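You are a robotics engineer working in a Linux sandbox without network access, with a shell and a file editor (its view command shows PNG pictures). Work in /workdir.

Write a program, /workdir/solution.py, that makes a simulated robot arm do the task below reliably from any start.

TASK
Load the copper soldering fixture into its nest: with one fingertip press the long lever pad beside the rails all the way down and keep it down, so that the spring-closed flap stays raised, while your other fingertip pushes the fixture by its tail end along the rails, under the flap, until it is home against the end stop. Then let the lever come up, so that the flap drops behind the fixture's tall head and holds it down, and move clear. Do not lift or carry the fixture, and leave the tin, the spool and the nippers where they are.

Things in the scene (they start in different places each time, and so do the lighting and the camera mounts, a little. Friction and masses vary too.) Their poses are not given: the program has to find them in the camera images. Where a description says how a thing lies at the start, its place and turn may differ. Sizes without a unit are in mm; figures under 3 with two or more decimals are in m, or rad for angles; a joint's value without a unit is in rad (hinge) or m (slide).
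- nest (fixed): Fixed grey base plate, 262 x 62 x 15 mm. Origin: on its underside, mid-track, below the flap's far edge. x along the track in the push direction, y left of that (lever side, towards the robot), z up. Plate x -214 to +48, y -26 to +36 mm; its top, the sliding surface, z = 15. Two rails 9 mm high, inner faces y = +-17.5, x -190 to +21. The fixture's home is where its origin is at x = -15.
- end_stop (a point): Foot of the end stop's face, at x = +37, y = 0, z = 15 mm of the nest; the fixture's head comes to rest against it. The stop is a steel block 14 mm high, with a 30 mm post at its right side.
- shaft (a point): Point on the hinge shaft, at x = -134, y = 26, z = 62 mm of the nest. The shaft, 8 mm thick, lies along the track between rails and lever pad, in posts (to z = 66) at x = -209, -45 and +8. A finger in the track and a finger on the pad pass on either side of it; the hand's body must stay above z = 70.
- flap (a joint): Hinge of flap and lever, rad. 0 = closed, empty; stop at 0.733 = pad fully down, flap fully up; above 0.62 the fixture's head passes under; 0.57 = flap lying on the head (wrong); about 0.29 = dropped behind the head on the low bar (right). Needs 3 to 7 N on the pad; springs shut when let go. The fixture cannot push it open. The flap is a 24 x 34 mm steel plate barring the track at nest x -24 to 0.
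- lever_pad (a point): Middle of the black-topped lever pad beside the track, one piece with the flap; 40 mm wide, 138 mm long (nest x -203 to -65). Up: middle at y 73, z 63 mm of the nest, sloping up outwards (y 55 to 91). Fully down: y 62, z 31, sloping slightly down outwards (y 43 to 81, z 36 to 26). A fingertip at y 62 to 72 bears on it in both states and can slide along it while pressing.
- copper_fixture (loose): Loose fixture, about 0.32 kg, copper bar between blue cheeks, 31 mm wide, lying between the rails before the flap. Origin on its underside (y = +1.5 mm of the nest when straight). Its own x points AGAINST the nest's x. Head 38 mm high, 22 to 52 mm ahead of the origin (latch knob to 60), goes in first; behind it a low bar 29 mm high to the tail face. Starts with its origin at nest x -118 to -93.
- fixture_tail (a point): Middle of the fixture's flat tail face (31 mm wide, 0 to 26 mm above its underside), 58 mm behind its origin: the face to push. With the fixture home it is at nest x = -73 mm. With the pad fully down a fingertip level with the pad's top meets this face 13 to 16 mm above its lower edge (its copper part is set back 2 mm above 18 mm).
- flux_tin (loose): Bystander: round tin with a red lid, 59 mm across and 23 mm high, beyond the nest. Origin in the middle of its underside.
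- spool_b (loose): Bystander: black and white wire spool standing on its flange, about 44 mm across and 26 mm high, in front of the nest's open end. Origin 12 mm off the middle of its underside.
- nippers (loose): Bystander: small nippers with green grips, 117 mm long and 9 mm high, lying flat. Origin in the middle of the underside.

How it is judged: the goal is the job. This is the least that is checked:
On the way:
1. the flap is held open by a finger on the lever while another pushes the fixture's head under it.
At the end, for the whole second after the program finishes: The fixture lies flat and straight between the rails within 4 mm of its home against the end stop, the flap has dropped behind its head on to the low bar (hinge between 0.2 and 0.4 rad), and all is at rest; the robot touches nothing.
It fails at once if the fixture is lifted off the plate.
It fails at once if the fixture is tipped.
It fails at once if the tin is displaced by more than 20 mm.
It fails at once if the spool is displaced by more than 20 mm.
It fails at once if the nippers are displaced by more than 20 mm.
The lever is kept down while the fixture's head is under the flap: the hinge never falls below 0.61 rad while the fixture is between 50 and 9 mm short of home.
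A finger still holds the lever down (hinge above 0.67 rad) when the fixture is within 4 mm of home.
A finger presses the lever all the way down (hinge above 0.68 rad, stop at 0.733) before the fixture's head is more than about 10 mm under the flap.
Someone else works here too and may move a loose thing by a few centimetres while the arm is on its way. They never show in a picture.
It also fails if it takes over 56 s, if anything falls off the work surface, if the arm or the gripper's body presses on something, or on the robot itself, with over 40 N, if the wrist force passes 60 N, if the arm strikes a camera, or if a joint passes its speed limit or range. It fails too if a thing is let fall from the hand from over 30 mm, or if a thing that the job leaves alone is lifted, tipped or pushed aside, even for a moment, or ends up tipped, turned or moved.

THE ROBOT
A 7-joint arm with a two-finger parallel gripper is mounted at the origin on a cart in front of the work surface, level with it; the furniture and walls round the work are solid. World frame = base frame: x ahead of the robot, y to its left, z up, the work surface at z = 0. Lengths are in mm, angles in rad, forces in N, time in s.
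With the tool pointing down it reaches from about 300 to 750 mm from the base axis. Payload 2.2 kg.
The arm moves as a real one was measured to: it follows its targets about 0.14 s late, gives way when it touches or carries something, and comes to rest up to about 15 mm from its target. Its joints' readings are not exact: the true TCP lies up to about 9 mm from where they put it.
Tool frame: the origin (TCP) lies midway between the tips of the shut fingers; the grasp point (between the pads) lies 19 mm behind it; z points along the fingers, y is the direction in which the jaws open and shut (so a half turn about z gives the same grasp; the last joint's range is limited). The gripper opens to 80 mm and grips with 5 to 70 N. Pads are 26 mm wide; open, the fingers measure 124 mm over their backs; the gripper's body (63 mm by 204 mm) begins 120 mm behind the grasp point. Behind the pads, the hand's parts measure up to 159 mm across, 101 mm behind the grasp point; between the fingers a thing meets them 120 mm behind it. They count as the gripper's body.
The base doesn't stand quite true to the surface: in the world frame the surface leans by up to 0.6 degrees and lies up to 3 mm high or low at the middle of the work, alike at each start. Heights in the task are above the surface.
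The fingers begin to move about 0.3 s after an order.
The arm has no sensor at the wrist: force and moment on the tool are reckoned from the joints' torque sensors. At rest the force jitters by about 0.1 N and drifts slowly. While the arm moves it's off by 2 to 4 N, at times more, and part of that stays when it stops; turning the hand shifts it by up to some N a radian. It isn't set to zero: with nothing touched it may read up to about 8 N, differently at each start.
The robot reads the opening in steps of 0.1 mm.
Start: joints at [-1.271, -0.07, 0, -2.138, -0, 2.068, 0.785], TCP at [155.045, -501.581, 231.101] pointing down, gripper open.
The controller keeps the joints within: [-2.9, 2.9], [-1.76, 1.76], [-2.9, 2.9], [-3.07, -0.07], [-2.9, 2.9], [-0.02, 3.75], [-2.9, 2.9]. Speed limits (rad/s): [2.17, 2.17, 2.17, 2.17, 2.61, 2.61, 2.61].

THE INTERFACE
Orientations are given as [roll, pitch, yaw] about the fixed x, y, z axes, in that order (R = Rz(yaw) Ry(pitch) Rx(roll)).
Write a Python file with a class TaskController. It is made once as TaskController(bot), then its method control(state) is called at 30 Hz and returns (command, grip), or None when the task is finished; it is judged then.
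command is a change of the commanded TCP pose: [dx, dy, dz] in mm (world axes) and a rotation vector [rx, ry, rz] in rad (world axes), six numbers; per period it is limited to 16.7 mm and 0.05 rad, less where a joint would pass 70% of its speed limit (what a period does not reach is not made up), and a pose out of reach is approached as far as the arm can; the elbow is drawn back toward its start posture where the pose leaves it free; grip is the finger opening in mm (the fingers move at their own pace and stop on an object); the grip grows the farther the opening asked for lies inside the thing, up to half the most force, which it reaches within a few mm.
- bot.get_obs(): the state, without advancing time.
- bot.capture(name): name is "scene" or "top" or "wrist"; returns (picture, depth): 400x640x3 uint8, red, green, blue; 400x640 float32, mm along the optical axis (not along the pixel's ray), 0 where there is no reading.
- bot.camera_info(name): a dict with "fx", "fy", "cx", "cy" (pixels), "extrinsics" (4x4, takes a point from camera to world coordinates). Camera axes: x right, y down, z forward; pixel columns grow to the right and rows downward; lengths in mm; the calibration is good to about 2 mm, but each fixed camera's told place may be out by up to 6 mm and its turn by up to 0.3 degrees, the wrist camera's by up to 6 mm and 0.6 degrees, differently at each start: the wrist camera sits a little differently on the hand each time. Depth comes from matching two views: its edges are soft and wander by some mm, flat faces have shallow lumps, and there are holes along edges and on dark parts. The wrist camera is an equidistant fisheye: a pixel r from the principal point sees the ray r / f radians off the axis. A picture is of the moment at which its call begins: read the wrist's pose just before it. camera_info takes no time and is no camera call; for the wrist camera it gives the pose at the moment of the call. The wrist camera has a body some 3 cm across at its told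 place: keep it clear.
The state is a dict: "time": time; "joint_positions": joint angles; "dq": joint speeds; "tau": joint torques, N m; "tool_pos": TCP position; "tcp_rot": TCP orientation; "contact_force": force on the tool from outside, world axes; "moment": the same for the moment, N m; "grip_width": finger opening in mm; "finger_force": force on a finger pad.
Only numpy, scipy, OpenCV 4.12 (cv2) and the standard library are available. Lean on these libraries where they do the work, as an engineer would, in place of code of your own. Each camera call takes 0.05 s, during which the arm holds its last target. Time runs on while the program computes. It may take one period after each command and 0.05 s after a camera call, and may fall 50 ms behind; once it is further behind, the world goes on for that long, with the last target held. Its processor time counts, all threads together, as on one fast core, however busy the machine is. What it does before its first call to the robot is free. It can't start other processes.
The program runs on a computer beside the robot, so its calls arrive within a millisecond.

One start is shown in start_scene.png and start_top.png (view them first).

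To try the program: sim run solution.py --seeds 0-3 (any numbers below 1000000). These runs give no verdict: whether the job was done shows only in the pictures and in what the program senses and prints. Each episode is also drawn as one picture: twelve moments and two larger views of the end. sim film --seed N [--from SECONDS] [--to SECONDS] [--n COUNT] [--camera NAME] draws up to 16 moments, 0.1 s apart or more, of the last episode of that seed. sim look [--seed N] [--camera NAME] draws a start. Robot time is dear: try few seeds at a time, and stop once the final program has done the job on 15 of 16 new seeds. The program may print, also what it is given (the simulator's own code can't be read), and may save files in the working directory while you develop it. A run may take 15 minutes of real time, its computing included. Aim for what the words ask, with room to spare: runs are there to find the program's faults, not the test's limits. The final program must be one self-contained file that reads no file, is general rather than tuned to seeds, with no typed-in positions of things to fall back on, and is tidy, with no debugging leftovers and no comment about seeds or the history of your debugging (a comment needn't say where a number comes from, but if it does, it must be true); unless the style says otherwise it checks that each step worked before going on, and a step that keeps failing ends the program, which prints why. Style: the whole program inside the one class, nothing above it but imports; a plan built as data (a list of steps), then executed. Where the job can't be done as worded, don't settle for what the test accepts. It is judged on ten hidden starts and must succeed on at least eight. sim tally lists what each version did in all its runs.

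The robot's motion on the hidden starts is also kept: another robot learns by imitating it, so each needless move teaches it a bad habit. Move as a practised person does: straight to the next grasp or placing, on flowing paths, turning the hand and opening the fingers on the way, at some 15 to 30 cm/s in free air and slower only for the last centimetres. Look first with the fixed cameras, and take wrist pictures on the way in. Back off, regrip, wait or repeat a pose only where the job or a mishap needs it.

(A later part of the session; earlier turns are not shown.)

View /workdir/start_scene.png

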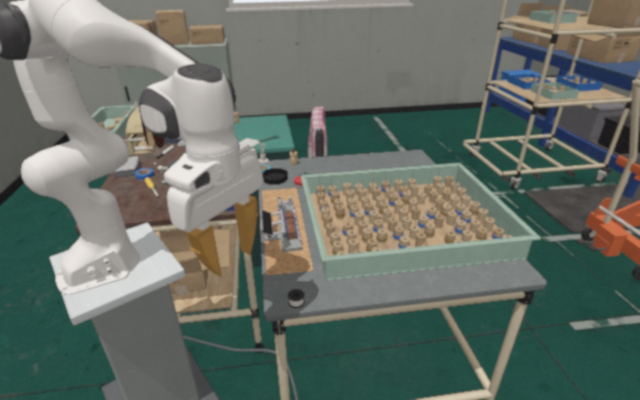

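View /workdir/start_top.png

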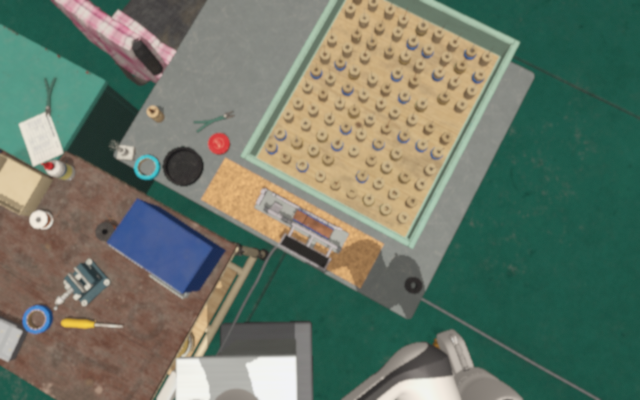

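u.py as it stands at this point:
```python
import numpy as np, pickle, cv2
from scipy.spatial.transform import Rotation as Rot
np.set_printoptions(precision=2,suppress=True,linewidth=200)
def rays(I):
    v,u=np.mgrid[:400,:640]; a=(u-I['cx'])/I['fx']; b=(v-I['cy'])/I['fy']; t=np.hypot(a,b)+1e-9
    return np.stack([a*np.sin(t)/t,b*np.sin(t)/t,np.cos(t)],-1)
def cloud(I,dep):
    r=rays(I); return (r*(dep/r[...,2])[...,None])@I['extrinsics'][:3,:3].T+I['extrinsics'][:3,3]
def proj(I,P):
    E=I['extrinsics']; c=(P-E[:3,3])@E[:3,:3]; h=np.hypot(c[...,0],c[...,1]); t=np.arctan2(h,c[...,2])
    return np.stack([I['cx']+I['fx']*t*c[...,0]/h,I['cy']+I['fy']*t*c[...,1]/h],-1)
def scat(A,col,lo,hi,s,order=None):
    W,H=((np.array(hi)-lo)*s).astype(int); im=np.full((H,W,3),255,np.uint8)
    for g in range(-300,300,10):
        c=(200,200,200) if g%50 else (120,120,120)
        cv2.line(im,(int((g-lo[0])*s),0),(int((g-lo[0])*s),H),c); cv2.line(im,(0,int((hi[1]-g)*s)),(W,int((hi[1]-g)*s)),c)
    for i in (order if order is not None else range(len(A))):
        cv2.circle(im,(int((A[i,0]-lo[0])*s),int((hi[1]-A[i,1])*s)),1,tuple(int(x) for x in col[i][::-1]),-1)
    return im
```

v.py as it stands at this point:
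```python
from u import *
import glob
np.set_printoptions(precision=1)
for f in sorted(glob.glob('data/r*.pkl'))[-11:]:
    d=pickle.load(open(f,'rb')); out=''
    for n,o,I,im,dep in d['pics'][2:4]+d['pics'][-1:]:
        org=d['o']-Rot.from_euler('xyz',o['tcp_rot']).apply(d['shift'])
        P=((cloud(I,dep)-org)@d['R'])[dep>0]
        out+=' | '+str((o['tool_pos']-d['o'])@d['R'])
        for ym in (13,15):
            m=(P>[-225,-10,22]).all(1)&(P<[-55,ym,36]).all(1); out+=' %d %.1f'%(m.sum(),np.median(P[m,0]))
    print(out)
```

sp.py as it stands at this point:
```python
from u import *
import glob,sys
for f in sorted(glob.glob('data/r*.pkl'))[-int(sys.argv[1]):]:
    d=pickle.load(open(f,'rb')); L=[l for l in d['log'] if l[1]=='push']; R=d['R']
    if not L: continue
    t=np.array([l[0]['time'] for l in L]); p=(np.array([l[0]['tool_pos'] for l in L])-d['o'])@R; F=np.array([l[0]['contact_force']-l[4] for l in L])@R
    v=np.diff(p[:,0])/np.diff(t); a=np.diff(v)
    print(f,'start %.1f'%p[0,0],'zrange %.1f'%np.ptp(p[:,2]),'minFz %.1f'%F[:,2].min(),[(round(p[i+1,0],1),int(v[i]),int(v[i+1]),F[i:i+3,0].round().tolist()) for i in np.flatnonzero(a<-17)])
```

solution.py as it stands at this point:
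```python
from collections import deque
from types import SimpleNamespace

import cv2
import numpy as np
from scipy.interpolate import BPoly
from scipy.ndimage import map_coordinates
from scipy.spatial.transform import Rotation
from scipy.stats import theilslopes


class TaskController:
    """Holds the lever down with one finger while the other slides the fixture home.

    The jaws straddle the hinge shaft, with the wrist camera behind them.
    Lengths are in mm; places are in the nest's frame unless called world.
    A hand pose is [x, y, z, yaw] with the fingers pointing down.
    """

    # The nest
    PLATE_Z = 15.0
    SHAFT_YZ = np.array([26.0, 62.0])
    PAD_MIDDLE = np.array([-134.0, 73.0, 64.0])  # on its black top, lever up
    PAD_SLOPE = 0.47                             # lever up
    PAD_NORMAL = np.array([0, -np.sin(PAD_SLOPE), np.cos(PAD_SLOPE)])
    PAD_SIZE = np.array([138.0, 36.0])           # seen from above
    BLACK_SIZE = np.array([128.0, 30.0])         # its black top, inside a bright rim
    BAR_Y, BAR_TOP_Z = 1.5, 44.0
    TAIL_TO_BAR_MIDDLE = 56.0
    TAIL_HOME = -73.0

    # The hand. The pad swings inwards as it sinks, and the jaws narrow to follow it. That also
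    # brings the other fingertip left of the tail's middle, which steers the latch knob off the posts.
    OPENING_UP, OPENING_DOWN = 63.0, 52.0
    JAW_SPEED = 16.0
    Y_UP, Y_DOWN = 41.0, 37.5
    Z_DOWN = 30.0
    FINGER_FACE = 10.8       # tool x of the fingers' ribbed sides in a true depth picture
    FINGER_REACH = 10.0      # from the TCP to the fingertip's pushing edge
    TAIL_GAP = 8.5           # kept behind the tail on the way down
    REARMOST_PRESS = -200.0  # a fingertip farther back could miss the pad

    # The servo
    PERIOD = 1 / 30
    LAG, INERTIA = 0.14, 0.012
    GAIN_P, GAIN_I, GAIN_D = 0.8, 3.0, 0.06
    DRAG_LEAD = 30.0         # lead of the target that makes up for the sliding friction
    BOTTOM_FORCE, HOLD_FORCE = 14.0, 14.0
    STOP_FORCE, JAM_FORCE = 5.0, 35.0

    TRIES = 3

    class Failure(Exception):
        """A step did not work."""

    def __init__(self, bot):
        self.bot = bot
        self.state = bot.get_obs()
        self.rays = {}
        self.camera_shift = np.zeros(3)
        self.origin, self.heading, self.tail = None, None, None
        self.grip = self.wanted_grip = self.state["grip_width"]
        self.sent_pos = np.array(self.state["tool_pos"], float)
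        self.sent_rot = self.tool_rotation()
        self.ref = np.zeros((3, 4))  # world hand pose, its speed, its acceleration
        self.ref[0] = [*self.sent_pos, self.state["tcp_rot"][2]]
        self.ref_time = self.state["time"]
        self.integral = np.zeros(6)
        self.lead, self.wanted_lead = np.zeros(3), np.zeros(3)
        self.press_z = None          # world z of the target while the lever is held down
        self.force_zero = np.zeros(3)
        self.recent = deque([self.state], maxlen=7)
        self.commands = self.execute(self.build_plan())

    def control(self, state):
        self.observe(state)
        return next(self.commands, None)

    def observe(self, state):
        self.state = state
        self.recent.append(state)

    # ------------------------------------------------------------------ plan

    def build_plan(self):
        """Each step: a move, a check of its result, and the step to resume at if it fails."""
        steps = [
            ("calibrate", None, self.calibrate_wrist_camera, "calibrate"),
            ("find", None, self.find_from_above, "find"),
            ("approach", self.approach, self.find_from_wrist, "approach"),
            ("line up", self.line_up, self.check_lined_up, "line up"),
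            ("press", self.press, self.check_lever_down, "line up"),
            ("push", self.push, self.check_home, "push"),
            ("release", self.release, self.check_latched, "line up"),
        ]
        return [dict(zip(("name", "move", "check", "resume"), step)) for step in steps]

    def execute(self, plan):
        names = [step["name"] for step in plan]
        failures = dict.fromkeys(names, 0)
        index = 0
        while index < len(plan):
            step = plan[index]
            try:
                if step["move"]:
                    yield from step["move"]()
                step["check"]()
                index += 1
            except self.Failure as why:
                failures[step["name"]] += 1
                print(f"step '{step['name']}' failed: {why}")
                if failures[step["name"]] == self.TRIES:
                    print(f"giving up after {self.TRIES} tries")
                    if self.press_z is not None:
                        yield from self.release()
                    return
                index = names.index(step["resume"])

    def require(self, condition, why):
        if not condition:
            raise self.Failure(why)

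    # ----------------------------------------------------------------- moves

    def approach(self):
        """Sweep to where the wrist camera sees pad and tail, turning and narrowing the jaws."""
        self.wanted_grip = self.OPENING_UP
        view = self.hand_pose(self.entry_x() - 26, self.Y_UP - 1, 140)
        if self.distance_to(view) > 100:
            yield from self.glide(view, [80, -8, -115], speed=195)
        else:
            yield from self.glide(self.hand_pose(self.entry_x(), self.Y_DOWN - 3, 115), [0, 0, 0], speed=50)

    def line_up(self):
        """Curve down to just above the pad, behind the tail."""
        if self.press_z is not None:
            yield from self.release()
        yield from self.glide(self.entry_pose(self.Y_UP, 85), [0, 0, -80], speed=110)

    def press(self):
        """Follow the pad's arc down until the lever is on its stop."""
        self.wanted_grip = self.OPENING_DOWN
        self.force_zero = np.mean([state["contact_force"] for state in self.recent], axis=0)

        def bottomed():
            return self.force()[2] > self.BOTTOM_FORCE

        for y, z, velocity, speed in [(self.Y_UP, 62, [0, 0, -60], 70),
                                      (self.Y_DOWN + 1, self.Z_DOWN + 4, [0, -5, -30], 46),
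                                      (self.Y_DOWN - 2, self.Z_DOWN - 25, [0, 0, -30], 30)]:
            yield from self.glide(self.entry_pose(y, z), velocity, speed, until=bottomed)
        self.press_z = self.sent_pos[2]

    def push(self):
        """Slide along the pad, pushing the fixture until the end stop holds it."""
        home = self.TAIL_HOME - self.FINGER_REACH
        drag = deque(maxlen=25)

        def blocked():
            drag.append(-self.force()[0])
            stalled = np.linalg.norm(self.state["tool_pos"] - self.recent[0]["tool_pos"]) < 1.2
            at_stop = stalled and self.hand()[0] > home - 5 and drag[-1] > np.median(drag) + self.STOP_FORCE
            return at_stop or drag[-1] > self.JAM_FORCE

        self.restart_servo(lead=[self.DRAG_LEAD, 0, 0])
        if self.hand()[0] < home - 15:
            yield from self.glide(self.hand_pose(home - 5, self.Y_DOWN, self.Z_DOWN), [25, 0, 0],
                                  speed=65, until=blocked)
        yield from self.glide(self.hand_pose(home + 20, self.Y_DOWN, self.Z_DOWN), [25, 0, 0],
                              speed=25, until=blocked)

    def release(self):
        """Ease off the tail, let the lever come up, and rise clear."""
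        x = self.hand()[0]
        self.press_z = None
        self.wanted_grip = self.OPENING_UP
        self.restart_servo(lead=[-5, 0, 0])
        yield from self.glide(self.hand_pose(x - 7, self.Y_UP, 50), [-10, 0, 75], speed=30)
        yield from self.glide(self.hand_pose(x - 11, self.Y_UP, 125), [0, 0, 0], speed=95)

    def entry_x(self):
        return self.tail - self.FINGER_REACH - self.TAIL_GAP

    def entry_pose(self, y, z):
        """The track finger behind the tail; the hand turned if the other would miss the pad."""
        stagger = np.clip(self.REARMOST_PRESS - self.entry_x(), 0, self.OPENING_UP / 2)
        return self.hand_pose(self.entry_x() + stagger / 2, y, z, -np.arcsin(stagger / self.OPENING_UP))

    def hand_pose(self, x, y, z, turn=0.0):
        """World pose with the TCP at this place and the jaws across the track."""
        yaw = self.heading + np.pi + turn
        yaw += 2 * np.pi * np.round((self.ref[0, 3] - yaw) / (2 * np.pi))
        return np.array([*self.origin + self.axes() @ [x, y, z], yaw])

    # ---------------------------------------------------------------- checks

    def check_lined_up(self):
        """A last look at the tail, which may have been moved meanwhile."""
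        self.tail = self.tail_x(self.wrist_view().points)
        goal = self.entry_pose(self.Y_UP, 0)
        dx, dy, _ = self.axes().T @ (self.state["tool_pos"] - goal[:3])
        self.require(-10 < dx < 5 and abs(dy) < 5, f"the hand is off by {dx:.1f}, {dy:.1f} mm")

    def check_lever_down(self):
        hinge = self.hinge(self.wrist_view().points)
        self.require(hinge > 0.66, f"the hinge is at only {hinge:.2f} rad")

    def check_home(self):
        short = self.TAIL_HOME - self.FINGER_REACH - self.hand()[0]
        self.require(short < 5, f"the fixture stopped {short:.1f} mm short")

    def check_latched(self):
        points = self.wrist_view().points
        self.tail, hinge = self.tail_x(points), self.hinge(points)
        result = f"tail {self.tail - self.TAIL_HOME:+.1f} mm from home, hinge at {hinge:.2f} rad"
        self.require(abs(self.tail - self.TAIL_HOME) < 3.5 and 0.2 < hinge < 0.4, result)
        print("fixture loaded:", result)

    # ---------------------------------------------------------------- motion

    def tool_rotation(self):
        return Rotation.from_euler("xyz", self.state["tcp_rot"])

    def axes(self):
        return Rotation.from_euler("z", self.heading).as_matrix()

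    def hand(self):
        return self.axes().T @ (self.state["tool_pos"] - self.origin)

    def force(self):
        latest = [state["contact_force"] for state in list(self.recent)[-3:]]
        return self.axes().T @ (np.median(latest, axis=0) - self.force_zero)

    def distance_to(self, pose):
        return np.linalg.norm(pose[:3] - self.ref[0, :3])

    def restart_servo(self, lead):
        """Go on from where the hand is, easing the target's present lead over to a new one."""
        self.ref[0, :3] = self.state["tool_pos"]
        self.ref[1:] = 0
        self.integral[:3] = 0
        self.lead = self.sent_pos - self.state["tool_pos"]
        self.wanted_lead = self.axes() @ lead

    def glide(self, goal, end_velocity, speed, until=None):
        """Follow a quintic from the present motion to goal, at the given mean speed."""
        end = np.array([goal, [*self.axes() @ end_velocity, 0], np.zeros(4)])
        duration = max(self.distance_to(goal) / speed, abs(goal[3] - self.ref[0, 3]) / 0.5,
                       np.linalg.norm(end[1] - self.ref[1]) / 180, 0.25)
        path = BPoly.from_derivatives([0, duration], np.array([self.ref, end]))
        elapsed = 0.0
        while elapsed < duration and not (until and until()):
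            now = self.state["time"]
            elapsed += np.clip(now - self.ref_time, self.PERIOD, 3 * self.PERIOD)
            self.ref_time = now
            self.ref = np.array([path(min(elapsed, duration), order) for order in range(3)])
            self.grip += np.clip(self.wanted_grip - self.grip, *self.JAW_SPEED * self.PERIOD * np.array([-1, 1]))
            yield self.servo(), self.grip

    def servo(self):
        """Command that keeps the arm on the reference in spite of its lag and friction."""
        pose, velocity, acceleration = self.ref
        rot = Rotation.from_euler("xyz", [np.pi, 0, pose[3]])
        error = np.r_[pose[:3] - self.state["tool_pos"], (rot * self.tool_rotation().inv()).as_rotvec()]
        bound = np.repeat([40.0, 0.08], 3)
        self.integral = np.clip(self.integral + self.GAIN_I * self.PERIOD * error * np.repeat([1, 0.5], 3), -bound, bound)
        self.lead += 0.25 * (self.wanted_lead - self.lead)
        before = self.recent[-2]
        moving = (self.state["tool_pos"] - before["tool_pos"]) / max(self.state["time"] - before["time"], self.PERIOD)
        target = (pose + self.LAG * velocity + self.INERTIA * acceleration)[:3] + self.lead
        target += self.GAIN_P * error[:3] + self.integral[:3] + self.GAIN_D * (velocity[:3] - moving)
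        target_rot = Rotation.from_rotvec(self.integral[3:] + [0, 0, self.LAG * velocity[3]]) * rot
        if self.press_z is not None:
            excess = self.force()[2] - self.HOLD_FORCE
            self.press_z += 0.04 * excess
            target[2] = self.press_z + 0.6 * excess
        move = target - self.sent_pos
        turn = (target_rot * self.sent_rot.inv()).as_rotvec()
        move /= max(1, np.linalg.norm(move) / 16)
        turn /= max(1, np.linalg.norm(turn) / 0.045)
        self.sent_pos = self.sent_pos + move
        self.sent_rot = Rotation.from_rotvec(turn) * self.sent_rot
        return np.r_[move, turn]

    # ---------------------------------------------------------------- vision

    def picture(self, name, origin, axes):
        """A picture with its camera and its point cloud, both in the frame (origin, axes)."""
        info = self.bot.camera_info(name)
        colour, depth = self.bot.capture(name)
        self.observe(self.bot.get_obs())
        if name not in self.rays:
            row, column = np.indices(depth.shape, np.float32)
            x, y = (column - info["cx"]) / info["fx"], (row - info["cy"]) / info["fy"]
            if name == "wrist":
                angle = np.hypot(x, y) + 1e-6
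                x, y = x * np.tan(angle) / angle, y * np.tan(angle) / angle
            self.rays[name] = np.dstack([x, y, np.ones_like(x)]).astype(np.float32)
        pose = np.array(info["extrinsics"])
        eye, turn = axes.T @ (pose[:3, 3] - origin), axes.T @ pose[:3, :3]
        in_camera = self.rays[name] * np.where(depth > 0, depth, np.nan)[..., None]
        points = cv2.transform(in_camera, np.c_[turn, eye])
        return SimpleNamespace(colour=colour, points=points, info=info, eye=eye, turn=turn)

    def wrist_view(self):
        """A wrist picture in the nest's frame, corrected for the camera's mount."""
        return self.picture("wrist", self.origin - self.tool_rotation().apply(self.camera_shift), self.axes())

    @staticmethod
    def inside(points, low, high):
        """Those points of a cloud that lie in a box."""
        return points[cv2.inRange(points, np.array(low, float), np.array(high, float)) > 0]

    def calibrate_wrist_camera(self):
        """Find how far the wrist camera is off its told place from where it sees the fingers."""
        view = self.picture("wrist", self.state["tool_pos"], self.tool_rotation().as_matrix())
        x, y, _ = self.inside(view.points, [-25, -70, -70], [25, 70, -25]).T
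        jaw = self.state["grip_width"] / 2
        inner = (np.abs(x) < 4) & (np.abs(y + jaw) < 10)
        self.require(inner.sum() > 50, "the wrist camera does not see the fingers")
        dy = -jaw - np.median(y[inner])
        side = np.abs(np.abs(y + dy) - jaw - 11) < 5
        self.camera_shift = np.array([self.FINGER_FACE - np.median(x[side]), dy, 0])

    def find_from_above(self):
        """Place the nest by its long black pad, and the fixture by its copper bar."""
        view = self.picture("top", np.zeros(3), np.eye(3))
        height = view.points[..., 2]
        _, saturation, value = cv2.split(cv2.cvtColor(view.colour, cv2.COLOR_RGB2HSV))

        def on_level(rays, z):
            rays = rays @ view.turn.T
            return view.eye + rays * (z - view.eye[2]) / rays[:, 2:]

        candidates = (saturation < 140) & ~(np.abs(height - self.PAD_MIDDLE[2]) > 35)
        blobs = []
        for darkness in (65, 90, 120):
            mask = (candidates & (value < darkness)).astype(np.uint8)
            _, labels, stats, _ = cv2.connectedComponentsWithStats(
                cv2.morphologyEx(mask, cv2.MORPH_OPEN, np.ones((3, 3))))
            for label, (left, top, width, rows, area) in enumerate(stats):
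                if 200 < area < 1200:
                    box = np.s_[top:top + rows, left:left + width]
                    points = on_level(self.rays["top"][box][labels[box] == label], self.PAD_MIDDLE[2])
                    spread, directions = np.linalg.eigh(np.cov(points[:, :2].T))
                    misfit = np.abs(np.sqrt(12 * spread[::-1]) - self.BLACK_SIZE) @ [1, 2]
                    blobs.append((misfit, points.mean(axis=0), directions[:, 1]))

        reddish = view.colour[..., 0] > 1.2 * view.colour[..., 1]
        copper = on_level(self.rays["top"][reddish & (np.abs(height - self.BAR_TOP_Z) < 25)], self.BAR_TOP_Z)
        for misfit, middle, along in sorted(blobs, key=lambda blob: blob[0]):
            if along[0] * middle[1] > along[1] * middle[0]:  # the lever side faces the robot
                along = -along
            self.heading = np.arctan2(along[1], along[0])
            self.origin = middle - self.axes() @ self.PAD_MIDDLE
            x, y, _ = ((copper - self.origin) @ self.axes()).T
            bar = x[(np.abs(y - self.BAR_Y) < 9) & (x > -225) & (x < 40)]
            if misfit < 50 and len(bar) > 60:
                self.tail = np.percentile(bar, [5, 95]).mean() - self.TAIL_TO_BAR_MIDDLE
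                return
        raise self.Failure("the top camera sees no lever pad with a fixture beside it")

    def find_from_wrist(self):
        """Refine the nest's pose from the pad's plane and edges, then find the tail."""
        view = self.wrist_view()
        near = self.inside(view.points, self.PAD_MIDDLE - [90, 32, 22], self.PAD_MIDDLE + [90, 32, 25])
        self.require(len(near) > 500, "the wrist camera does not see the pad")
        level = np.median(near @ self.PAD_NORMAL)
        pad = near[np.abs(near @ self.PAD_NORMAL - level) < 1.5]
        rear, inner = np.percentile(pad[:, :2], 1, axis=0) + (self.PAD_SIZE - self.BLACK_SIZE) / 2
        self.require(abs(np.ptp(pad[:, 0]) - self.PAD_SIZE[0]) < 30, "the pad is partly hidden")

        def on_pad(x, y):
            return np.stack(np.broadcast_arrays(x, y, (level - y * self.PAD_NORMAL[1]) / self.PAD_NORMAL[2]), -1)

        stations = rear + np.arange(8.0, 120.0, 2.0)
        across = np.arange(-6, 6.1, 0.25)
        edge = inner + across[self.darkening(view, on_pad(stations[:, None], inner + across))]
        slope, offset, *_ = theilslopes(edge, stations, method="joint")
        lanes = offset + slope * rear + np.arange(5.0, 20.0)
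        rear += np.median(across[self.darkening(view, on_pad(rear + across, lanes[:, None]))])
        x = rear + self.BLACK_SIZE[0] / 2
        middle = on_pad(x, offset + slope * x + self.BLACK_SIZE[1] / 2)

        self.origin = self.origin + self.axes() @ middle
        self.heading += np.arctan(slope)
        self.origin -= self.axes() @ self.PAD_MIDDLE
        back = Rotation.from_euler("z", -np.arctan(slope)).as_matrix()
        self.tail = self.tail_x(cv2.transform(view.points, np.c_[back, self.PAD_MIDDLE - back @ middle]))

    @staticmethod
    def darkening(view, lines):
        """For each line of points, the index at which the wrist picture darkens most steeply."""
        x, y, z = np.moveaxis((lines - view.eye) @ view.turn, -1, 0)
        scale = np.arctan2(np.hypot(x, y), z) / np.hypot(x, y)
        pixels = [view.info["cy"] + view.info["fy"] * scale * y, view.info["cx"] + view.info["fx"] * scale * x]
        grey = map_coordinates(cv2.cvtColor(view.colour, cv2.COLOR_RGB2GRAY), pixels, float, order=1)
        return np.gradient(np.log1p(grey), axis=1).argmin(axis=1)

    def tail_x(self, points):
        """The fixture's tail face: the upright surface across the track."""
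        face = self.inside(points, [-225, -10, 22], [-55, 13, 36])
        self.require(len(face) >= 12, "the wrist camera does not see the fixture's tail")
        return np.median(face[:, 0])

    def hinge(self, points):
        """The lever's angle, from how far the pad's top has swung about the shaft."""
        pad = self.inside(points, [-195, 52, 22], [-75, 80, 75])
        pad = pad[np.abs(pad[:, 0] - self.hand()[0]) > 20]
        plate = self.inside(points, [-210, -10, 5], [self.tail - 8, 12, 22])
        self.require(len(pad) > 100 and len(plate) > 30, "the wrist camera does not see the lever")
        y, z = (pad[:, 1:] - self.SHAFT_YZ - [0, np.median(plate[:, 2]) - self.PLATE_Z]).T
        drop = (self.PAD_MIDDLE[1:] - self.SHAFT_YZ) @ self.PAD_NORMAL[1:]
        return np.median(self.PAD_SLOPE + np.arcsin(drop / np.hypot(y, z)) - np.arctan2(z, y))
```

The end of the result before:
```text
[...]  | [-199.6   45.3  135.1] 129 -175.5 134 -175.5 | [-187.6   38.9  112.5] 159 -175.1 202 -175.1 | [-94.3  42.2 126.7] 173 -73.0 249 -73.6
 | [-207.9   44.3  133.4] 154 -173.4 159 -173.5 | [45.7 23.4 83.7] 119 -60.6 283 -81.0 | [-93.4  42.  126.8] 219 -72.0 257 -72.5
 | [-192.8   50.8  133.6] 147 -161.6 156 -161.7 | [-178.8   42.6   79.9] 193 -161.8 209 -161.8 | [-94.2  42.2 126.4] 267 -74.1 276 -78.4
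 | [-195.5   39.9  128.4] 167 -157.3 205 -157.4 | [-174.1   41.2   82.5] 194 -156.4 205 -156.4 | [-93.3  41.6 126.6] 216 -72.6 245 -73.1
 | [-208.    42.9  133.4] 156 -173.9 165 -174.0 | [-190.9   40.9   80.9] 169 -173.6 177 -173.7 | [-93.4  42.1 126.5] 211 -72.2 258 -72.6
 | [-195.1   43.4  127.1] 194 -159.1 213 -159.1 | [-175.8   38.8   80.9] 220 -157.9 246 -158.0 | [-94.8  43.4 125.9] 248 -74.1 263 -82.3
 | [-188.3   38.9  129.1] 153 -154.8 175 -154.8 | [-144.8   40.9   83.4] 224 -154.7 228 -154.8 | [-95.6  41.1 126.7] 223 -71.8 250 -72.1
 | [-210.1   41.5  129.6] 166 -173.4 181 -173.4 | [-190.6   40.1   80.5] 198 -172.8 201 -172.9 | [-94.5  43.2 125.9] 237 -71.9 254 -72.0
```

```bash
cd /workdir; cat > v.py <<'E'
from u import *
import glob
rows=[]
for f in sorted(glob.glob('data/r*.pkl'))[-11:][::2]:
    d=pickle.load(open(f,'rb')); r=[]
    for n,o,I,im,dep in d['pics'][2:4]+d['pics'][-1:]:
        org=d['o']-Rot.from_euler('xyz',o['tcp_rot']).apply(d['shift'])
        P=((cloud(I,dep)-org)@d['R'])[dep>0]
        m=(P>[-225,-20,22]).all(1)&(P<[-55,20,36]).all(1)
        r.append(scat(P[m][:,:2],im[dep>0][m]//2,(-225,-22),(-50,22),3.4))
    rows.append(np.hstack(r))
cv2.imwrite('a.png',np.vstack(rows))
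E
python3 v.py
```

View /workdir/a.png

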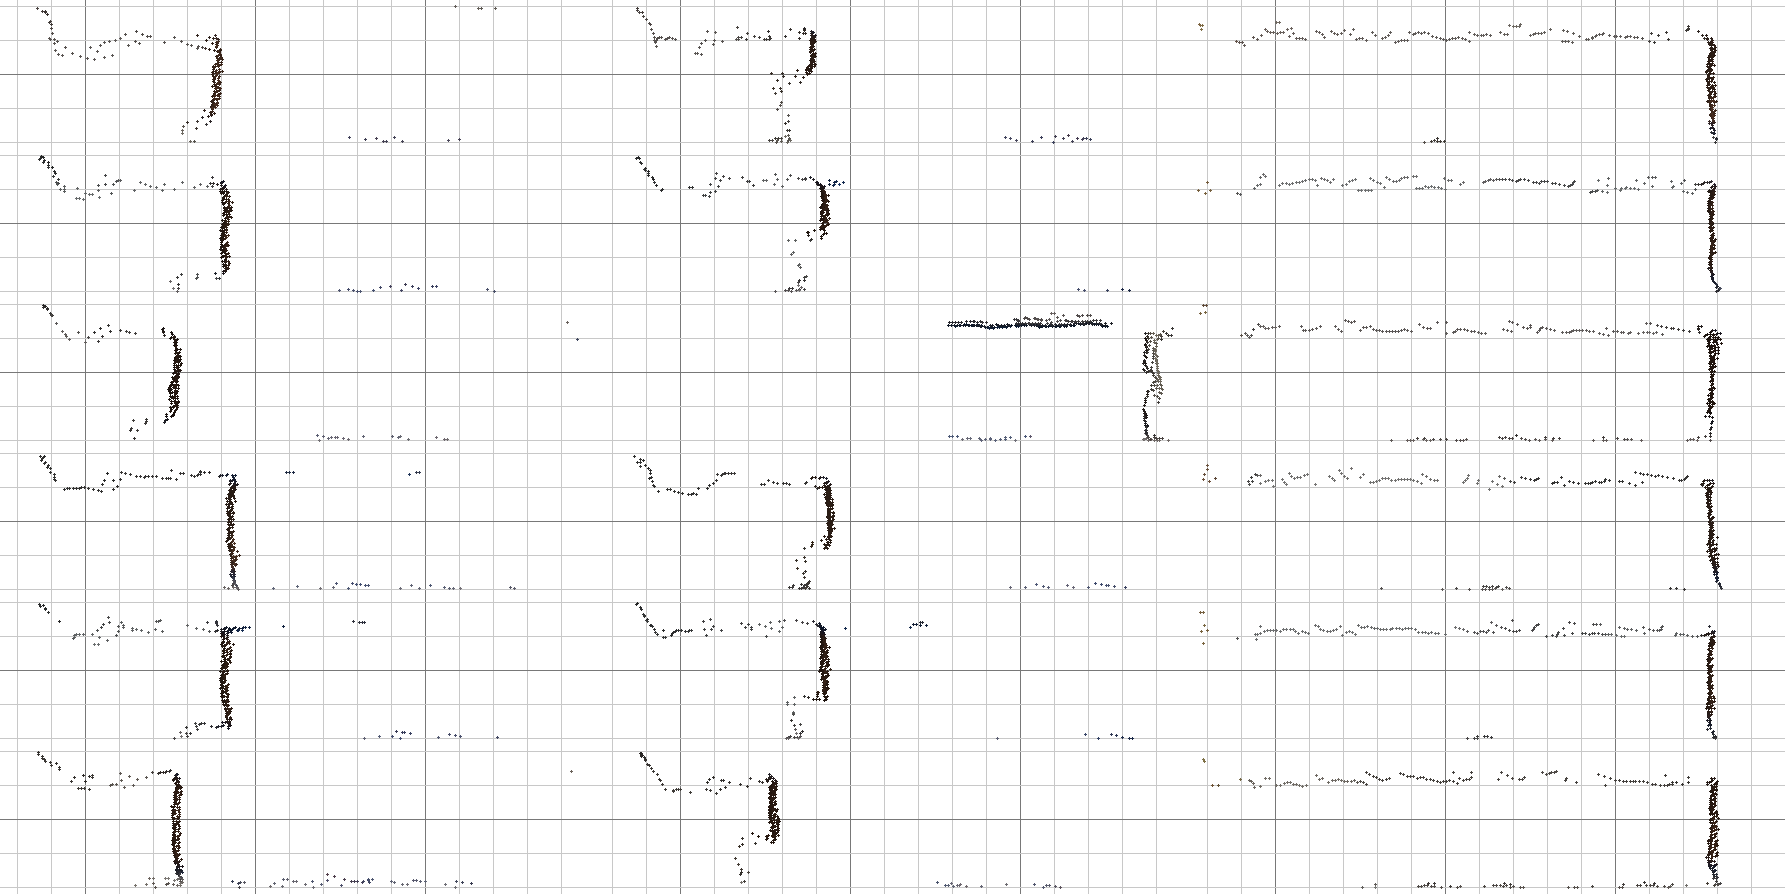

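```bash
cd /workdir; cat > solution.py <<'E'
from collections import deque
from types import SimpleNamespace

import cv2
import numpy as np
from scipy.interpolate import BPoly
from scipy.ndimage import map_coordinates
from scipy.spatial.transform import Rotation
from scipy.stats import theilslopes


class TaskController:
    """Holds the lever down with one finger while the other slides the fixture home.

    The jaws straddle the hinge shaft, with the wrist camera behind them.
    Lengths are in mm; places are in the nest's frame unless called world.
    A hand pose is world [x, y, z, yaw] with the fingers pointing down.
    """

    # The nest, with the lever up
    PLATE_Z = 15.0
    SHAFT_YZ = np.array([26.0, 62.0])
    PAD_MIDDLE = np.array([-134.0, 73.0, 64.0])
    PAD_SLOPE = 0.47
    PAD_NORMAL = np.array([0, -np.sin(PAD_SLOPE), np.cos(PAD_SLOPE)])
    PAD_SIZE = np.array([138.0, 36.0])    # seen from above
    BLACK_SIZE = np.array([128.0, 30.0])  # the pad's black top, inside a bright rim

    # The fixture
    BAR_TOP_Z = 44.0
    TAIL_TO_BAR_MIDDLE = 56.0
    TAIL_SETBACK = 1.0  # mean over the tail face, whose upper part is recessed
    TAIL_HOME = -73.0

    # The hand. The pad swings inwards as it sinks and the jaws narrow to follow it. That also puts
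    # the other fingertip left of the tail's middle, which steers the latch knob away from the posts.
    OPENING_UP, OPENING_DOWN = 63.0, 52.0
    JAW_SPEED = 16.0
    Y_UP, Y_DOWN, Z_DOWN = 41.0, 37.5, 30.0
    FINGER_FACE = 10.8       # tool x at which the fingers' ribbed sides belong in a depth picture
    FINGER_REACH = 10.0      # from the TCP to the fingertip's pushing edge
    TAIL_GAP = 8.0           # kept behind the tail on the way down
    REARMOST_PRESS = -200.0  # a fingertip farther back could miss the pad

    # The servo
    PERIOD = 1 / 30
    LAG, INERTIA = 0.14, 0.012
    GAIN_P, GAIN_I, GAIN_D = 0.8, 3.0, 0.06
    FORCE_P, FORCE_I = 0.6, 1.2  # mm per N, mm per N s
    DRAG_LEAD = 30.0             # lead of the target that makes up for the sliding friction
    PRESS_FORCE = 14.0           # twice what the stiffest lever spring needs
    STOP_FORCE = 5.0             # rise over the sliding friction that marks the end stop
    JAM_FORCE = 35.0

    TRIES = 3

    class Failure(Exception):
        """A step did not work."""

    def __init__(self, bot):
        self.bot = bot
        self.state = bot.get_obs()
        self.recent = deque([self.state], maxlen=7)

        self.rays = {}
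        self.camera_shift = np.zeros(3)  # correction of the wrist camera's place, tool axes
        self.origin = None               # of the nest, world
        self.heading = None              # of the nest's x axis, world
        self.tail = None                 # x of the fixture's tail face

        self.grip = self.wanted_grip = self.state["grip_width"]
        self.sent_pos = np.array(self.state["tool_pos"], float)
        self.sent_rot = self.tool_rotation()
        self.ref = np.zeros((3, 4))      # reference hand pose, its speed, its acceleration
        self.ref[0] = [*self.sent_pos, self.state["tcp_rot"][2]]
        self.ref_time = self.state["time"]
        self.integral = np.zeros(6)
        self.lead, self.wanted_lead = np.zeros(3), np.zeros(3)
        self.press_z = None              # world z of the target while the lever is held down
        self.force_zero = np.zeros(3)

        self.commands = self.execute(self.build_plan())

    def control(self, state):
        self.observe(state)
        return next(self.commands, None)

    def observe(self, state):
        self.state = state
        self.recent.append(state)

    # ------------------------------------------------------------------ plan

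    def build_plan(self):
        """Each step: a move, a look or check that must succeed, and where to resume if it does not."""
        steps = [
            ("calibrate", None, self.calibrate_wrist_camera, "calibrate"),
            ("find", None, self.find_from_above, "find"),
            ("approach", self.approach, self.find_from_wrist, "approach"),
            ("line up", self.line_up, self.check_lined_up, "line up"),
            ("press", self.press, self.check_lever_down, "line up"),
            ("push", self.push, self.check_home, "push"),
            ("release", self.release, self.check_latched, "line up"),
        ]
        return [dict(zip(("name", "move", "check", "resume"), step)) for step in steps]

    def execute(self, plan):
        names = [step["name"] for step in plan]
        failures = dict.fromkeys(names, 0)
        index = 0
        while index < len(plan):
            step = plan[index]
            try:
                if step["move"]:
                    yield from step["move"]()
                step["check"]()
                index += 1
            except self.Failure as why:
                failures[step["name"]] += 1
                print(f"step '{step['name']}' failed: {why}")
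                if failures[step["name"]] == self.TRIES:
                    print(f"giving up after {self.TRIES} tries")
                    if self.press_z is not None:
                        yield from self.release()
                    return
                index = names.index(step["resume"])

    def require(self, condition, why):
        if not condition:
            raise self.Failure(why)

    # ----------------------------------------------------------------- moves

    def approach(self):
        """Sweep to where the wrist camera sees pad and tail, turning and narrowing the jaws."""
        self.wanted_grip = self.OPENING_UP
        view = self.hand_pose(self.entry_x() - 26, self.Y_UP - 1, 140)
        if self.distance_to(view) > 100:
            yield from self.glide(view, [80, -8, -115], speed=195)
        else:
            second_view = self.hand_pose(self.entry_x(), self.Y_UP - 6, 115)
            yield from self.glide(second_view, [0, 0, 0], speed=50)

    def line_up(self):
        """Curve down to just above the pad, behind the tail."""
        if self.press_z is not None:
            yield from self.release()
        yield from self.glide(self.entry_pose(self.Y_UP, 85), [0, 0, -80], speed=110)

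    def press(self):
        """Follow the pad down until the lever is on its stop."""
        self.wanted_grip = self.OPENING_DOWN
        self.force_zero = np.mean([state["contact_force"] for state in self.recent], axis=0)

        def bottomed():
            return self.force()[2] > self.PRESS_FORCE

        for y, z, velocity, speed in [(self.Y_UP, 62, [0, 0, -60], 70),
                                      (self.Y_DOWN + 1, self.Z_DOWN + 4, [0, -5, -30], 46),
                                      (self.Y_DOWN - 2, self.Z_DOWN - 25, [0, 0, -30], 30)]:
            yield from self.glide(self.entry_pose(y, z), velocity, speed, until=bottomed)
        self.press_z = self.sent_pos[2]

    def push(self):
        """Slide along the pad, pushing the fixture until the end stop holds it."""
        home = self.TAIL_HOME - self.FINGER_REACH
        drag = deque(maxlen=25)

        def blocked():
            drag.append(-self.force()[0])
            stalled = np.linalg.norm(self.state["tool_pos"] - self.recent[0]["tool_pos"]) < 1.2
            resisted = drag[-1] > np.median(drag) + self.STOP_FORCE
            return (stalled and resisted and self.hand()[0] > home - 5) or drag[-1] > self.JAM_FORCE

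        self.restart_servo(lead=[self.DRAG_LEAD, 0, 0])
        if self.hand()[0] < home - 15:
            yield from self.glide(self.hand_pose(home - 5, self.Y_DOWN, self.Z_DOWN), [25, 0, 0],
                                  speed=65, until=blocked)
        yield from self.glide(self.hand_pose(home + 20, self.Y_DOWN, self.Z_DOWN), [25, 0, 0],
                              speed=25, until=blocked)

    def release(self):
        """Ease off the tail, let the lever come up, and rise clear."""
        x = self.hand()[0]
        self.press_z = None
        self.wanted_grip = self.OPENING_UP
        self.restart_servo(lead=[-5, 0, 0])
        yield from self.glide(self.hand_pose(x - 7, self.Y_UP, 50), [-10, 0, 75], speed=30)
        yield from self.glide(self.hand_pose(x - 11, self.Y_UP, 125), [0, 0, 0], speed=95)

    def entry_x(self):
        return self.tail - self.FINGER_REACH - self.TAIL_GAP

    def entry_pose(self, y, z):
        """One finger behind the tail; the hand is turned if the other would miss the pad."""
        stagger = np.clip(self.REARMOST_PRESS - self.entry_x(), 0, self.OPENING_UP / 2)
        return self.hand_pose(self.entry_x() + stagger / 2, y, z, -np.arcsin(stagger / self.OPENING_UP))

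    def hand_pose(self, x, y, z, turn=0.0):
        """The hand pose with the TCP at this place and the jaws across the track."""
        yaw = self.heading + np.pi + turn
        yaw += 2 * np.pi * np.round((self.ref[0, 3] - yaw) / (2 * np.pi))
        return np.r_[self.origin + self.axes() @ [x, y, z], yaw]

    # ---------------------------------------------------------------- checks

    def check_lined_up(self):
        """A last look at the tail, which may have been moved meanwhile."""
        self.tail = self.tail_x(self.wrist_view().points)
        dx, dy, _ = self.axes().T @ (self.state["tool_pos"] - self.entry_pose(self.Y_UP, 0)[:3])
        self.require(-10 < dx < 5 and abs(dy) < 5, f"the hand is off by {dx:.1f}, {dy:.1f} mm")

    def check_lever_down(self):
        hinge = self.hinge(self.wrist_view().points)
        self.require(hinge > 0.69, f"the hinge is at only {hinge:.2f} rad")

    def check_home(self):
        short = self.TAIL_HOME - self.FINGER_REACH - self.hand()[0]
        self.require(short < 4, f"the fixture stopped {short:.1f} mm short")

    def check_latched(self):
        points = self.wrist_view().points
        self.tail = self.tail_x(points)
        hinge = self.hinge(points)
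        result = f"tail {self.tail - self.TAIL_HOME:+.1f} mm from home, hinge at {hinge:.2f} rad"
        self.require(abs(self.tail - self.TAIL_HOME) < 3 and 0.2 < hinge < 0.4, result)
        print("fixture loaded:", result)

    # ---------------------------------------------------------------- motion

    def tool_rotation(self):
        return Rotation.from_euler("xyz", self.state["tcp_rot"])

    def axes(self):
        return Rotation.from_euler("z", self.heading).as_matrix()

    def hand(self):
        return self.axes().T @ (self.state["tool_pos"] - self.origin)

    def force(self):
        latest = [state["contact_force"] for state in list(self.recent)[-3:]]
        return self.axes().T @ (np.median(latest, axis=0) - self.force_zero)

    def distance_to(self, pose):
        return np.linalg.norm(pose[:3] - self.ref[0, :3])

    def restart_servo(self, lead):
        """Go on from where the hand is, easing the target's present lead over to a new one."""
        self.ref[0, :3] = self.state["tool_pos"]
        self.ref[1:] = 0
        self.integral[:3] = 0
        self.lead = self.sent_pos - self.state["tool_pos"]
        self.wanted_lead = self.axes() @ lead

    def glide(self, goal, end_velocity, speed, until=None):
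        """Follow a quintic from the present motion to goal, at no more than the given mean speed."""
        end = np.array([goal, np.r_[self.axes() @ end_velocity, 0], np.zeros(4)])
        duration = max(self.distance_to(goal) / speed, abs(goal[3] - self.ref[0, 3]) / 0.5,
                       np.linalg.norm(end[1] - self.ref[1]) / 180, 0.25)
        path = BPoly.from_derivatives([0, duration], np.array([self.ref, end]))
        jaw_step = self.JAW_SPEED * self.PERIOD
        elapsed = 0.0
        while elapsed < duration and not (until and until()):
            now = self.state["time"]
            elapsed += np.clip(now - self.ref_time, self.PERIOD, 3 * self.PERIOD)
            self.ref_time = now
            self.ref = np.array([path(min(elapsed, duration), order) for order in range(3)])
            self.grip += np.clip(self.wanted_grip - self.grip, -jaw_step, jaw_step)
            yield self.servo(), self.grip

    def servo(self):
        """The command that keeps the arm on the reference in spite of its lag and friction."""
        pose, velocity, acceleration = self.ref
        rot = Rotation.from_euler("xyz", [np.pi, 0, pose[3]])
        place, before = self.state["tool_pos"], self.recent[-2]
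        moving = (place - before["tool_pos"]) / max(self.state["time"] - before["time"], self.PERIOD)
        error = np.r_[pose[:3] - place, (rot * self.tool_rotation().inv()).as_rotvec()]
        gain, bound = self.GAIN_I * np.repeat([1, 0.5], 3), np.repeat([40.0, 0.08], 3)
        self.integral = np.clip(self.integral + gain * self.PERIOD * error, -bound, bound)
        self.lead += 0.25 * (self.wanted_lead - self.lead)

        target = (pose + self.LAG * velocity + self.INERTIA * acceleration)[:3] + self.lead
        target += self.GAIN_P * error[:3] + self.integral[:3] + self.GAIN_D * (velocity[:3] - moving)
        target_rot = Rotation.from_rotvec(self.integral[3:] + [0, 0, self.LAG * velocity[3]]) * rot
        if self.press_z is not None:
            excess = self.force()[2] - self.PRESS_FORCE
            self.press_z += self.FORCE_I * self.PERIOD * excess
            target[2] = self.press_z + self.FORCE_P * excess

        move = target - self.sent_pos
        turn = (target_rot * self.sent_rot.inv()).as_rotvec()
        move /= max(1, np.linalg.norm(move) / 16)
        turn /= max(1, np.linalg.norm(turn) / 0.045)
        self.sent_pos = self.sent_pos + move
        self.sent_rot = Rotation.from_rotvec(turn) * self.sent_rot
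        return np.r_[move, turn]

    # ---------------------------------------------------------------- vision

    def picture(self, name, origin, axes):
        """A picture with its camera and its point cloud, both in the frame (origin, axes)."""
        info = self.bot.camera_info(name)
        colour, depth = self.bot.capture(name)
        self.observe(self.bot.get_obs())
        if name not in self.rays:
            row, column = np.indices(depth.shape, np.float32)
            x, y = (column - info["cx"]) / info["fx"], (row - info["cy"]) / info["fy"]
            if name == "wrist":
                angle = np.hypot(x, y) + 1e-6
                x, y = x * np.tan(angle) / angle, y * np.tan(angle) / angle
            self.rays[name] = np.dstack([x, y, np.ones_like(x)]).astype(np.float32)
        pose = np.array(info["extrinsics"])
        eye, turn = axes.T @ (pose[:3, 3] - origin), axes.T @ pose[:3, :3]
        in_camera = self.rays[name] * np.where(depth > 0, depth, np.nan)[..., None]
        points = cv2.transform(in_camera, np.c_[turn, eye])
        return SimpleNamespace(colour=colour, points=points, info=info, eye=eye, turn=turn)

    def wrist_view(self):
        """A wrist picture in the nest's frame, corrected for the camera's mount."""
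        return self.picture("wrist", self.origin - self.tool_rotation().apply(self.camera_shift), self.axes())

    @staticmethod
    def inside(points, low, high):
        """Those points of a cloud that lie in a box."""
        return points[cv2.inRange(points, np.array(low, float), np.array(high, float)) > 0]

    def calibrate_wrist_camera(self):
        """Find how far the wrist camera is off its told place from where it sees the fingers."""
        view = self.picture("wrist", self.state["tool_pos"], self.tool_rotation().as_matrix())
        x, y, _ = self.inside(view.points, [-25, -70, -70], [25, 70, -25]).T
        jaw = self.state["grip_width"] / 2
        inner = (np.abs(x) < 4) & (np.abs(y + jaw) < 10)
        self.require(inner.sum() > 50, "the wrist camera does not see the fingers")
        dy = -jaw - np.median(y[inner])
        side = np.abs(np.abs(y + dy) - jaw - 11) < 5
        self.camera_shift = np.array([self.FINGER_FACE - np.median(x[side]), dy, 0])

    def find_from_above(self):
        """Place the nest by its long black pad, and the fixture by its copper bar."""
        view = self.picture("top", np.zeros(3), np.eye(3))
        height = view.points[..., 2]
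        _, saturation, value = cv2.split(cv2.cvtColor(view.colour, cv2.COLOR_RGB2HSV))

        def on_level(rays, z):
            rays = rays @ view.turn.T
            return view.eye + rays * (z - view.eye[2]) / rays[:, 2:]

        # Dark parts may have no depth, so only a measured wrong height rules a pixel out.
        candidates = (saturation < 140) & ~(np.abs(height - self.PAD_MIDDLE[2]) > 35)
        blobs = []
        for darkness in (65, 90, 120):
            mask = (candidates & (value < darkness)).astype(np.uint8)
            _, labels, stats, _ = cv2.connectedComponentsWithStats(
                cv2.morphologyEx(mask, cv2.MORPH_OPEN, np.ones((3, 3))))
            for label, (left, top, columns, rows, area) in enumerate(stats):
                if 200 < area < 1200:
                    box = np.s_[top:top + rows, left:left + columns]
                    points = on_level(self.rays["top"][box][labels[box] == label], self.PAD_MIDDLE[2])
                    spread, directions = np.linalg.eigh(np.cov(points[:, :2].T))
                    misfit = np.abs(np.sqrt(12 * spread[::-1]) - self.BLACK_SIZE) @ [1, 2]
                    blobs.append((misfit, points.mean(axis=0), directions[:, 1]))

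        reddish = view.colour[..., 0] > 1.2 * view.colour[..., 1]
        copper = on_level(self.rays["top"][reddish & (np.abs(height - self.BAR_TOP_Z) < 25)], self.BAR_TOP_Z)
        for misfit, middle, along in sorted(blobs, key=lambda blob: blob[0]):
            if along[0] * middle[1] > along[1] * middle[0]:  # the lever side faces the robot
                along = -along
            self.heading = np.arctan2(along[1], along[0])
            self.origin = middle - self.axes() @ self.PAD_MIDDLE
            x, y, _ = ((copper - self.origin) @ self.axes()).T
            bar = x[(np.abs(y) < 9) & (x > -225) & (x < 40)]
            if misfit < 50 and len(bar) > 60:
                self.tail = np.percentile(bar, [5, 95]).mean() - self.TAIL_TO_BAR_MIDDLE
                return
        raise self.Failure("the top camera sees no lever pad with a fixture beside it")

    def find_from_wrist(self):
        """Refine the nest's pose from the pad's plane and edges, then find the tail."""
        view = self.wrist_view()
        near = self.inside(view.points, self.PAD_MIDDLE - [90, 32, 22], self.PAD_MIDDLE + [90, 32, 25])
        self.require(len(near) > 500, "the wrist camera does not see the pad")
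        level = np.median(near @ self.PAD_NORMAL)
        pad = near[np.abs(near @ self.PAD_NORMAL - level) < 1.5]
        self.require(len(pad) > 300 and abs(np.ptp(pad[:, 0]) - self.PAD_SIZE[0]) < 30,
                     "the pad is partly hidden")

        def on_pad(x, y):
            z = (level - y * self.PAD_NORMAL[1]) / self.PAD_NORMAL[2]
            return np.stack(np.broadcast_arrays(x, y, z), axis=-1)

        # Depth gives the black top's rear and inner edges roughly; their contrast gives them exactly.
        rear, inner = np.percentile(pad[:, :2], 1, axis=0) + (self.PAD_SIZE - self.BLACK_SIZE) / 2
        stations = rear + np.arange(8.0, 120.0, 2.0)
        across = np.arange(-6, 6.1, 0.25)
        edge = inner + across[self.darkening(view, on_pad(stations[:, None], inner + across))]
        slope, offset, *_ = theilslopes(edge, stations, method="joint")
        lanes = offset + slope * rear + np.arange(5.0, 20.0)
        rear += np.median(across[self.darkening(view, on_pad(rear + across, lanes[:, None]))])
        x = rear + self.BLACK_SIZE[0] / 2
        middle = on_pad(x, offset + slope * x + self.BLACK_SIZE[1] / 2)

        world_middle = self.origin + self.axes() @ middle
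        self.heading += np.arctan(slope)
        self.origin = world_middle - self.axes() @ self.PAD_MIDDLE
        back = Rotation.from_euler("z", -np.arctan(slope)).as_matrix()
        self.tail = self.tail_x(cv2.transform(view.points, np.c_[back, self.PAD_MIDDLE - back @ middle]))

    @staticmethod
    def darkening(view, lines):
        """For each line of points, the index at which the wrist picture darkens most steeply."""
        x, y, z = np.moveaxis((lines - view.eye) @ view.turn, -1, 0)
        scale = np.arctan2(np.hypot(x, y), z) / np.hypot(x, y)
        info = view.info
        pixels = [info["cy"] + info["fy"] * scale * y, info["cx"] + info["fx"] * scale * x]
        grey = map_coordinates(cv2.cvtColor(view.colour, cv2.COLOR_RGB2GRAY), pixels, float, order=1)
        return np.gradient(np.log1p(grey), axis=1).argmin(axis=1)

    def tail_x(self, points):
        """The fixture's tail face: where points above the track's floor pile up at one x."""
        x = self.inside(points, [-225, -10, 22], [-55, 12, 36])[:, 0]
        face = max((x[np.abs(x - centre) < 2] for centre in x), key=len, default=[])
        self.require(len(face) >= 20, "the wrist camera does not see the fixture's tail")
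        return np.median(face) - self.TAIL_SETBACK

    def hinge(self, points):
        """The lever's angle, from how far the pad's top has swung about the shaft."""
        pad = self.inside(points, [-195, 52, 22], [-75, 80, 75])
        pad = pad[np.abs(pad[:, 0] - self.hand()[0]) > 20]
        plate = self.inside(points, [-220, -10, 5], [self.tail - 4, 12, 22])
        self.require(len(pad) > 100, "the wrist camera does not see the lever")
        height_error = np.median(plate[:, 2]) - self.PLATE_Z if len(plate) > 100 else 0.0
        y, z = (pad[:, 1:] - self.SHAFT_YZ - [0, height_error]).T
        drop = (self.PAD_MIDDLE[1:] - self.SHAFT_YZ) @ self.PAD_NORMAL[1:]
        return np.median(self.PAD_SLOPE + np.arcsin(drop / np.hypot(y, z)) - np.arctan2(z, y))
E
python3 offl.py | tail -n 42; bash mkdev.sh; sim run dev.py --seeds 9-12 | grep -v -e find -e '^ *log'; python3 sp.py 4 | sed 's/np.float64//g'
```

```text
  0.011 [ 562.82 -117.62    3.34] 60.25 -161.7   tail -158.3 hinge 0.007
data/r1799217940_1332.pkl
  0.012 [ 562.66 -117.95    3.35] 60.16 -162.6   tail -158.9 hinge 0.011
  0.012 [ 562.84 -118.13    3.61] 59.95 -161.7   tail -158.4 hinge 0.011
   tail -158.0 hinge 0.716
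   tail -69.4 hinge 0.289
data/r1799218010_1404.pkl
  0.012 [ 530.03 -159.67    6.01] 57.31 -158.2   tail -156.9 hinge -0.026
  0.013 [ 530.11 -159.32    6.04] 57.31 -157.9   tail -156.6 hinge -0.030
   tail -156.1 hinge 0.751
   tail -72.7 hinge 0.278
data/r1799218014_1403.pkl
  0.013 [565.05 -86.87   3.37] 55.69 -169.6   tail -170.9 hinge 0.006
   tail -170.0 hinge 0.003
   tail -170.0 hinge 0.723
   tail -74.2 hinge 0.285
data/r1799218062_1470.pkl
  0.013 [ 557.42 -107.73   -0.99] 57.53 -154.6   tail -152.9 hinge -0.041
  0.012 [ 557.67 -107.31   -0.96] 57.53 -154.9   tail -153.3 hinge -0.046
   tail -152.4 hinge 0.754
   tail -71.9 hinge 0.272
data/r1799218064_1472.pkl
  0.012 [565.35 -87.34   3.28] 55.52 -169.5   tail -170.8 hinge 0.010
   tail -169.7 hinge 0.003
   tail -169.8 hinge 0.724
   tail -73.7 hinge 0.287
data/r1799218165_1597.pkl
  0.013 [ 562.54 -118.39    3.41] 60.13 -162.2   tail -158.3 hinge 0.011
  0.012 [ 562.93 -118.08    3.54] 59.97 -162.0   tail -158.7 hinge 0.010
   tail -158.4 hinge 0.721
   tail -69.1 hinge 0.293
data/r1799218166_1599.pkl
  0.013 [ 529.6  -159.67    6.07] 57.31 -158.1   tail -156.8 hinge -0.040
  0.013 [ 529.69 -158.81    6.11] 57.52 -158.0   tail -156.8 hinge -0.033
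   tail -156.2 hinge 0.755
   tail -72.6 hinge 0.280
data/r1799218168_1600.pkl
  0.012 [604.01 -35.99   6.85] 58.61 -159.9   tail -160.0 hinge -0.042
   tail -158.8 hinge -0.032
   tail -158.5 hinge 0.738
   tail -72.7 hinge 0.276
data/r1799218170_1595.pkl
seed 9: ran (9.2 s)
  peaks (forces smoothed over 0.04 s; joint_speed as a share of its limit): {'wrist_N': 28.0, 'joint_speed': 0.5}
  printed:
    [-1.8  -1.52  0.  ]
    2.25 approach o [584.06 -60.08   5.2 ] hd 63.57 tail -176.0 hand [-197.7    34.9   123.84] F [-3.13  0.78 -1.01]
    2.77 line up o [584.06 -60.08   5.2 ] hd 63.57 tail -175.2 hand [-192.66   39.77   77.49] F [-2.78  1.27  0.19]
       hinge 0.743
    4.08 press o [584.06 -60.08   5.2 ] hd 63.57 tail -175.2 hand [-192.18   35.07   27.81] F [ 4.1   1.76 15.35]
    6.25 push o [584.06 -60.08   5.2 ] hd 63.57 tail -175.2 hand [-80.59  36.14  28.42] F [-23.3   -0.32  13.45]
       hinge 0.277
    fixture loaded: tail +0.1 mm from home, hinge at 0.28 rad
    7.90 release o [584.06 -60.08   5.2 ] hd 63.57 tail -72.9 hand [-92.15  43.5  126.08] F [ 0.09 -0.44 -0.48]
seed 10: ran (8.4 s)
  peaks (forces smoothed over 0.04 s; joint_speed as a share of its limit): {'wrist_N': 26.03, 'joint_speed': 0.55}
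  printed:
    [1.83 4.66 0.  ]
    1.95 approach o [ 557.71 -117.33    0.53] hd 62.30 tail -166.3 hand [-193.25   43.01  130.49] F [3.61 1.33 1.94]
    2.50 line up o [ 557.71 -117.33    0.53] hd 62.30 tail -164.8 hand [-183.13   40.32   76.49] F [5.12 0.11 1.31]
       hinge 0.747
    3.72 press o [ 557.71 -117.33    0.53] hd 62.30 tail -164.8 hand [-181.61   35.23   32.53] F [ 3.13  0.28 15.19]
    5.58 push o [ 557.71 -117.33    0.53] hd 62.30 tail -164.8 hand [-82.39  36.76  32.31] F [-21.44   2.83  14.8 ]
       hinge 0.286
    fixture loaded: tail -0.4 mm from home, hinge at 0.29 rad
    7.10 release o [ 557.71 -117.33    0.53] hd 62.30 tail -73.4 hand [-93.82  41.62 126.51] F [-0.31  0.39 -1.31]
seed 11: ran (8.17 s)
  peaks (forces smoothed over 0.04 s; joint_speed as a share of its limit): {'wrist_N': 23.01, 'joint_speed': 0.59}
  printed:
    [ 2.78 -1.13  0.  ]
    1.85 approach o [ 524.93 -135.84    3.16] hd 56.51 tail -154.2 hand [-189.08   48.04  128.62] F [-0.4   4.09 -1.14]
    2.40 line up o [ 524.93 -135.84    3.16] hd 56.51 tail -153.3 hand [-170.97   41.     77.23] F [ 0.42  3.   -0.98]
       hinge 0.741
    3.65 press o [ 524.93 -135.84    3.16] hd 56.51 tail -153.3 hand [-169.53   35.5    29.48] F [ 2.77  2.19 15.55]
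    5.25 push o [ 524.93 -135.84    3.16] hd 56.51 tail -153.3 hand [-82.93  36.95  29.3 ] F [-18.87   2.62  14.15]
       hinge 0.266
    fixture loaded: tail -0.3 mm from home, hinge at 0.27 rad
    6.87 release o [ 524.93 -135.84    3.16] hd 56.51 tail -73.3 hand [-95.    42.12 126.56] F [ 0.26  1.6  -3.25]
seed 12: ran (8.77 s)
  peaks (forces smoothed over 0.04 s; joint_speed as a share of its limit): {'wrist_N': 27.84, 'joint_speed': 0.58}
  printed:
    [-3.69  0.85  0.  ]
    2.02 approach o [ 562.6  -123.5     8.32] hd 56.53 tail -153.8 hand [-179.41   46.    120.53] F [ 3.41  1.06 -0.88]
    2.53 line up o [ 562.6  -123.5     8.32] hd 56.53 tail -153.8 hand [-170.56   40.8    76.24] F [ 3.42  0.98 -0.72]
       hinge 0.750
    4.02 press o [ 562.6  -123.5     8.32] hd 56.53 tail -153.8 hand [-170.87   34.18   25.22] F [ 1.57  2.9  14.49]
    5.72 push o [ 562.6  -123.5     8.32] hd 56.53 tail -153.8 hand [-82.52  36.06  25.02] F [-22.85   0.29  14.61]
       hinge 0.293
    fixture loaded: tail -0.6 mm from home, hinge at 0.29 rad
    7.47 release o [ 562.6  -123.5     8.32] hd 56.53 tail -73.6 hand [-94.23  43.45 126.13] F [-1.29  0.48  0.06]
seed 9 drawn, picture: /workdir/pics/film_39_9.png
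seed 10 drawn, picture: /workdir/pics/film_39_10.png
seed 11 drawn, picture: /workdir/pics/film_39_11.png
seed 12 drawn, picture: /workdir/pics/film_39_12.png
4 run
data/r1799218669_2050.pkl start -181.6 zrange 0.4 minFz 12.8 [((-83.4), 29, 11, [-16.0, -16.0, -19.0])]
data/r1799218669_2054.pkl start -170.9 zrange 0.5 minFz 13.0 []
data/r1799218676_2053.pkl start -169.5 zrange 0.3 minFz 11.4 [((-83.1), 19, -5, [-14.0, -19.0, -15.0])]
data/r1799218680_2052.pkl start -192.2 zrange 0.6 minFz 11.3 [((-81.5), 25, 2, [-17.0, -19.0, -19.0])]
Traceback (most recent call last):
  File "/workdir/offl.py", line 25, in <module>
    c.find_from_wrist(); print('  %.3f'%(time.process_time()-t),c.origin,'%.2f %.1f'%(np.degrees(c.heading),c.tail),end='')
    ~~~~~~~~~~~~~~~~~^^
  File "/workdir/solution.py", line 384, in find_from_wrist
    self.require(len(pad) > 300 and abs(np.ptp(pad[:, 0]) - self.PAD_SIZE[0]) < 30,
    ~~~~~~~~~~~~^^^^^^^^^^^^^^^^^^^^^^^^^^^^^^^^^^^^^^^^^^^^^^^^^^^^^^^^^^^^^^^^^^^
  File "/workdir/solution.py", line 130, in require
    raise self.Failure(why)
solution.TaskController.Failure: the pad is partly hidden
```

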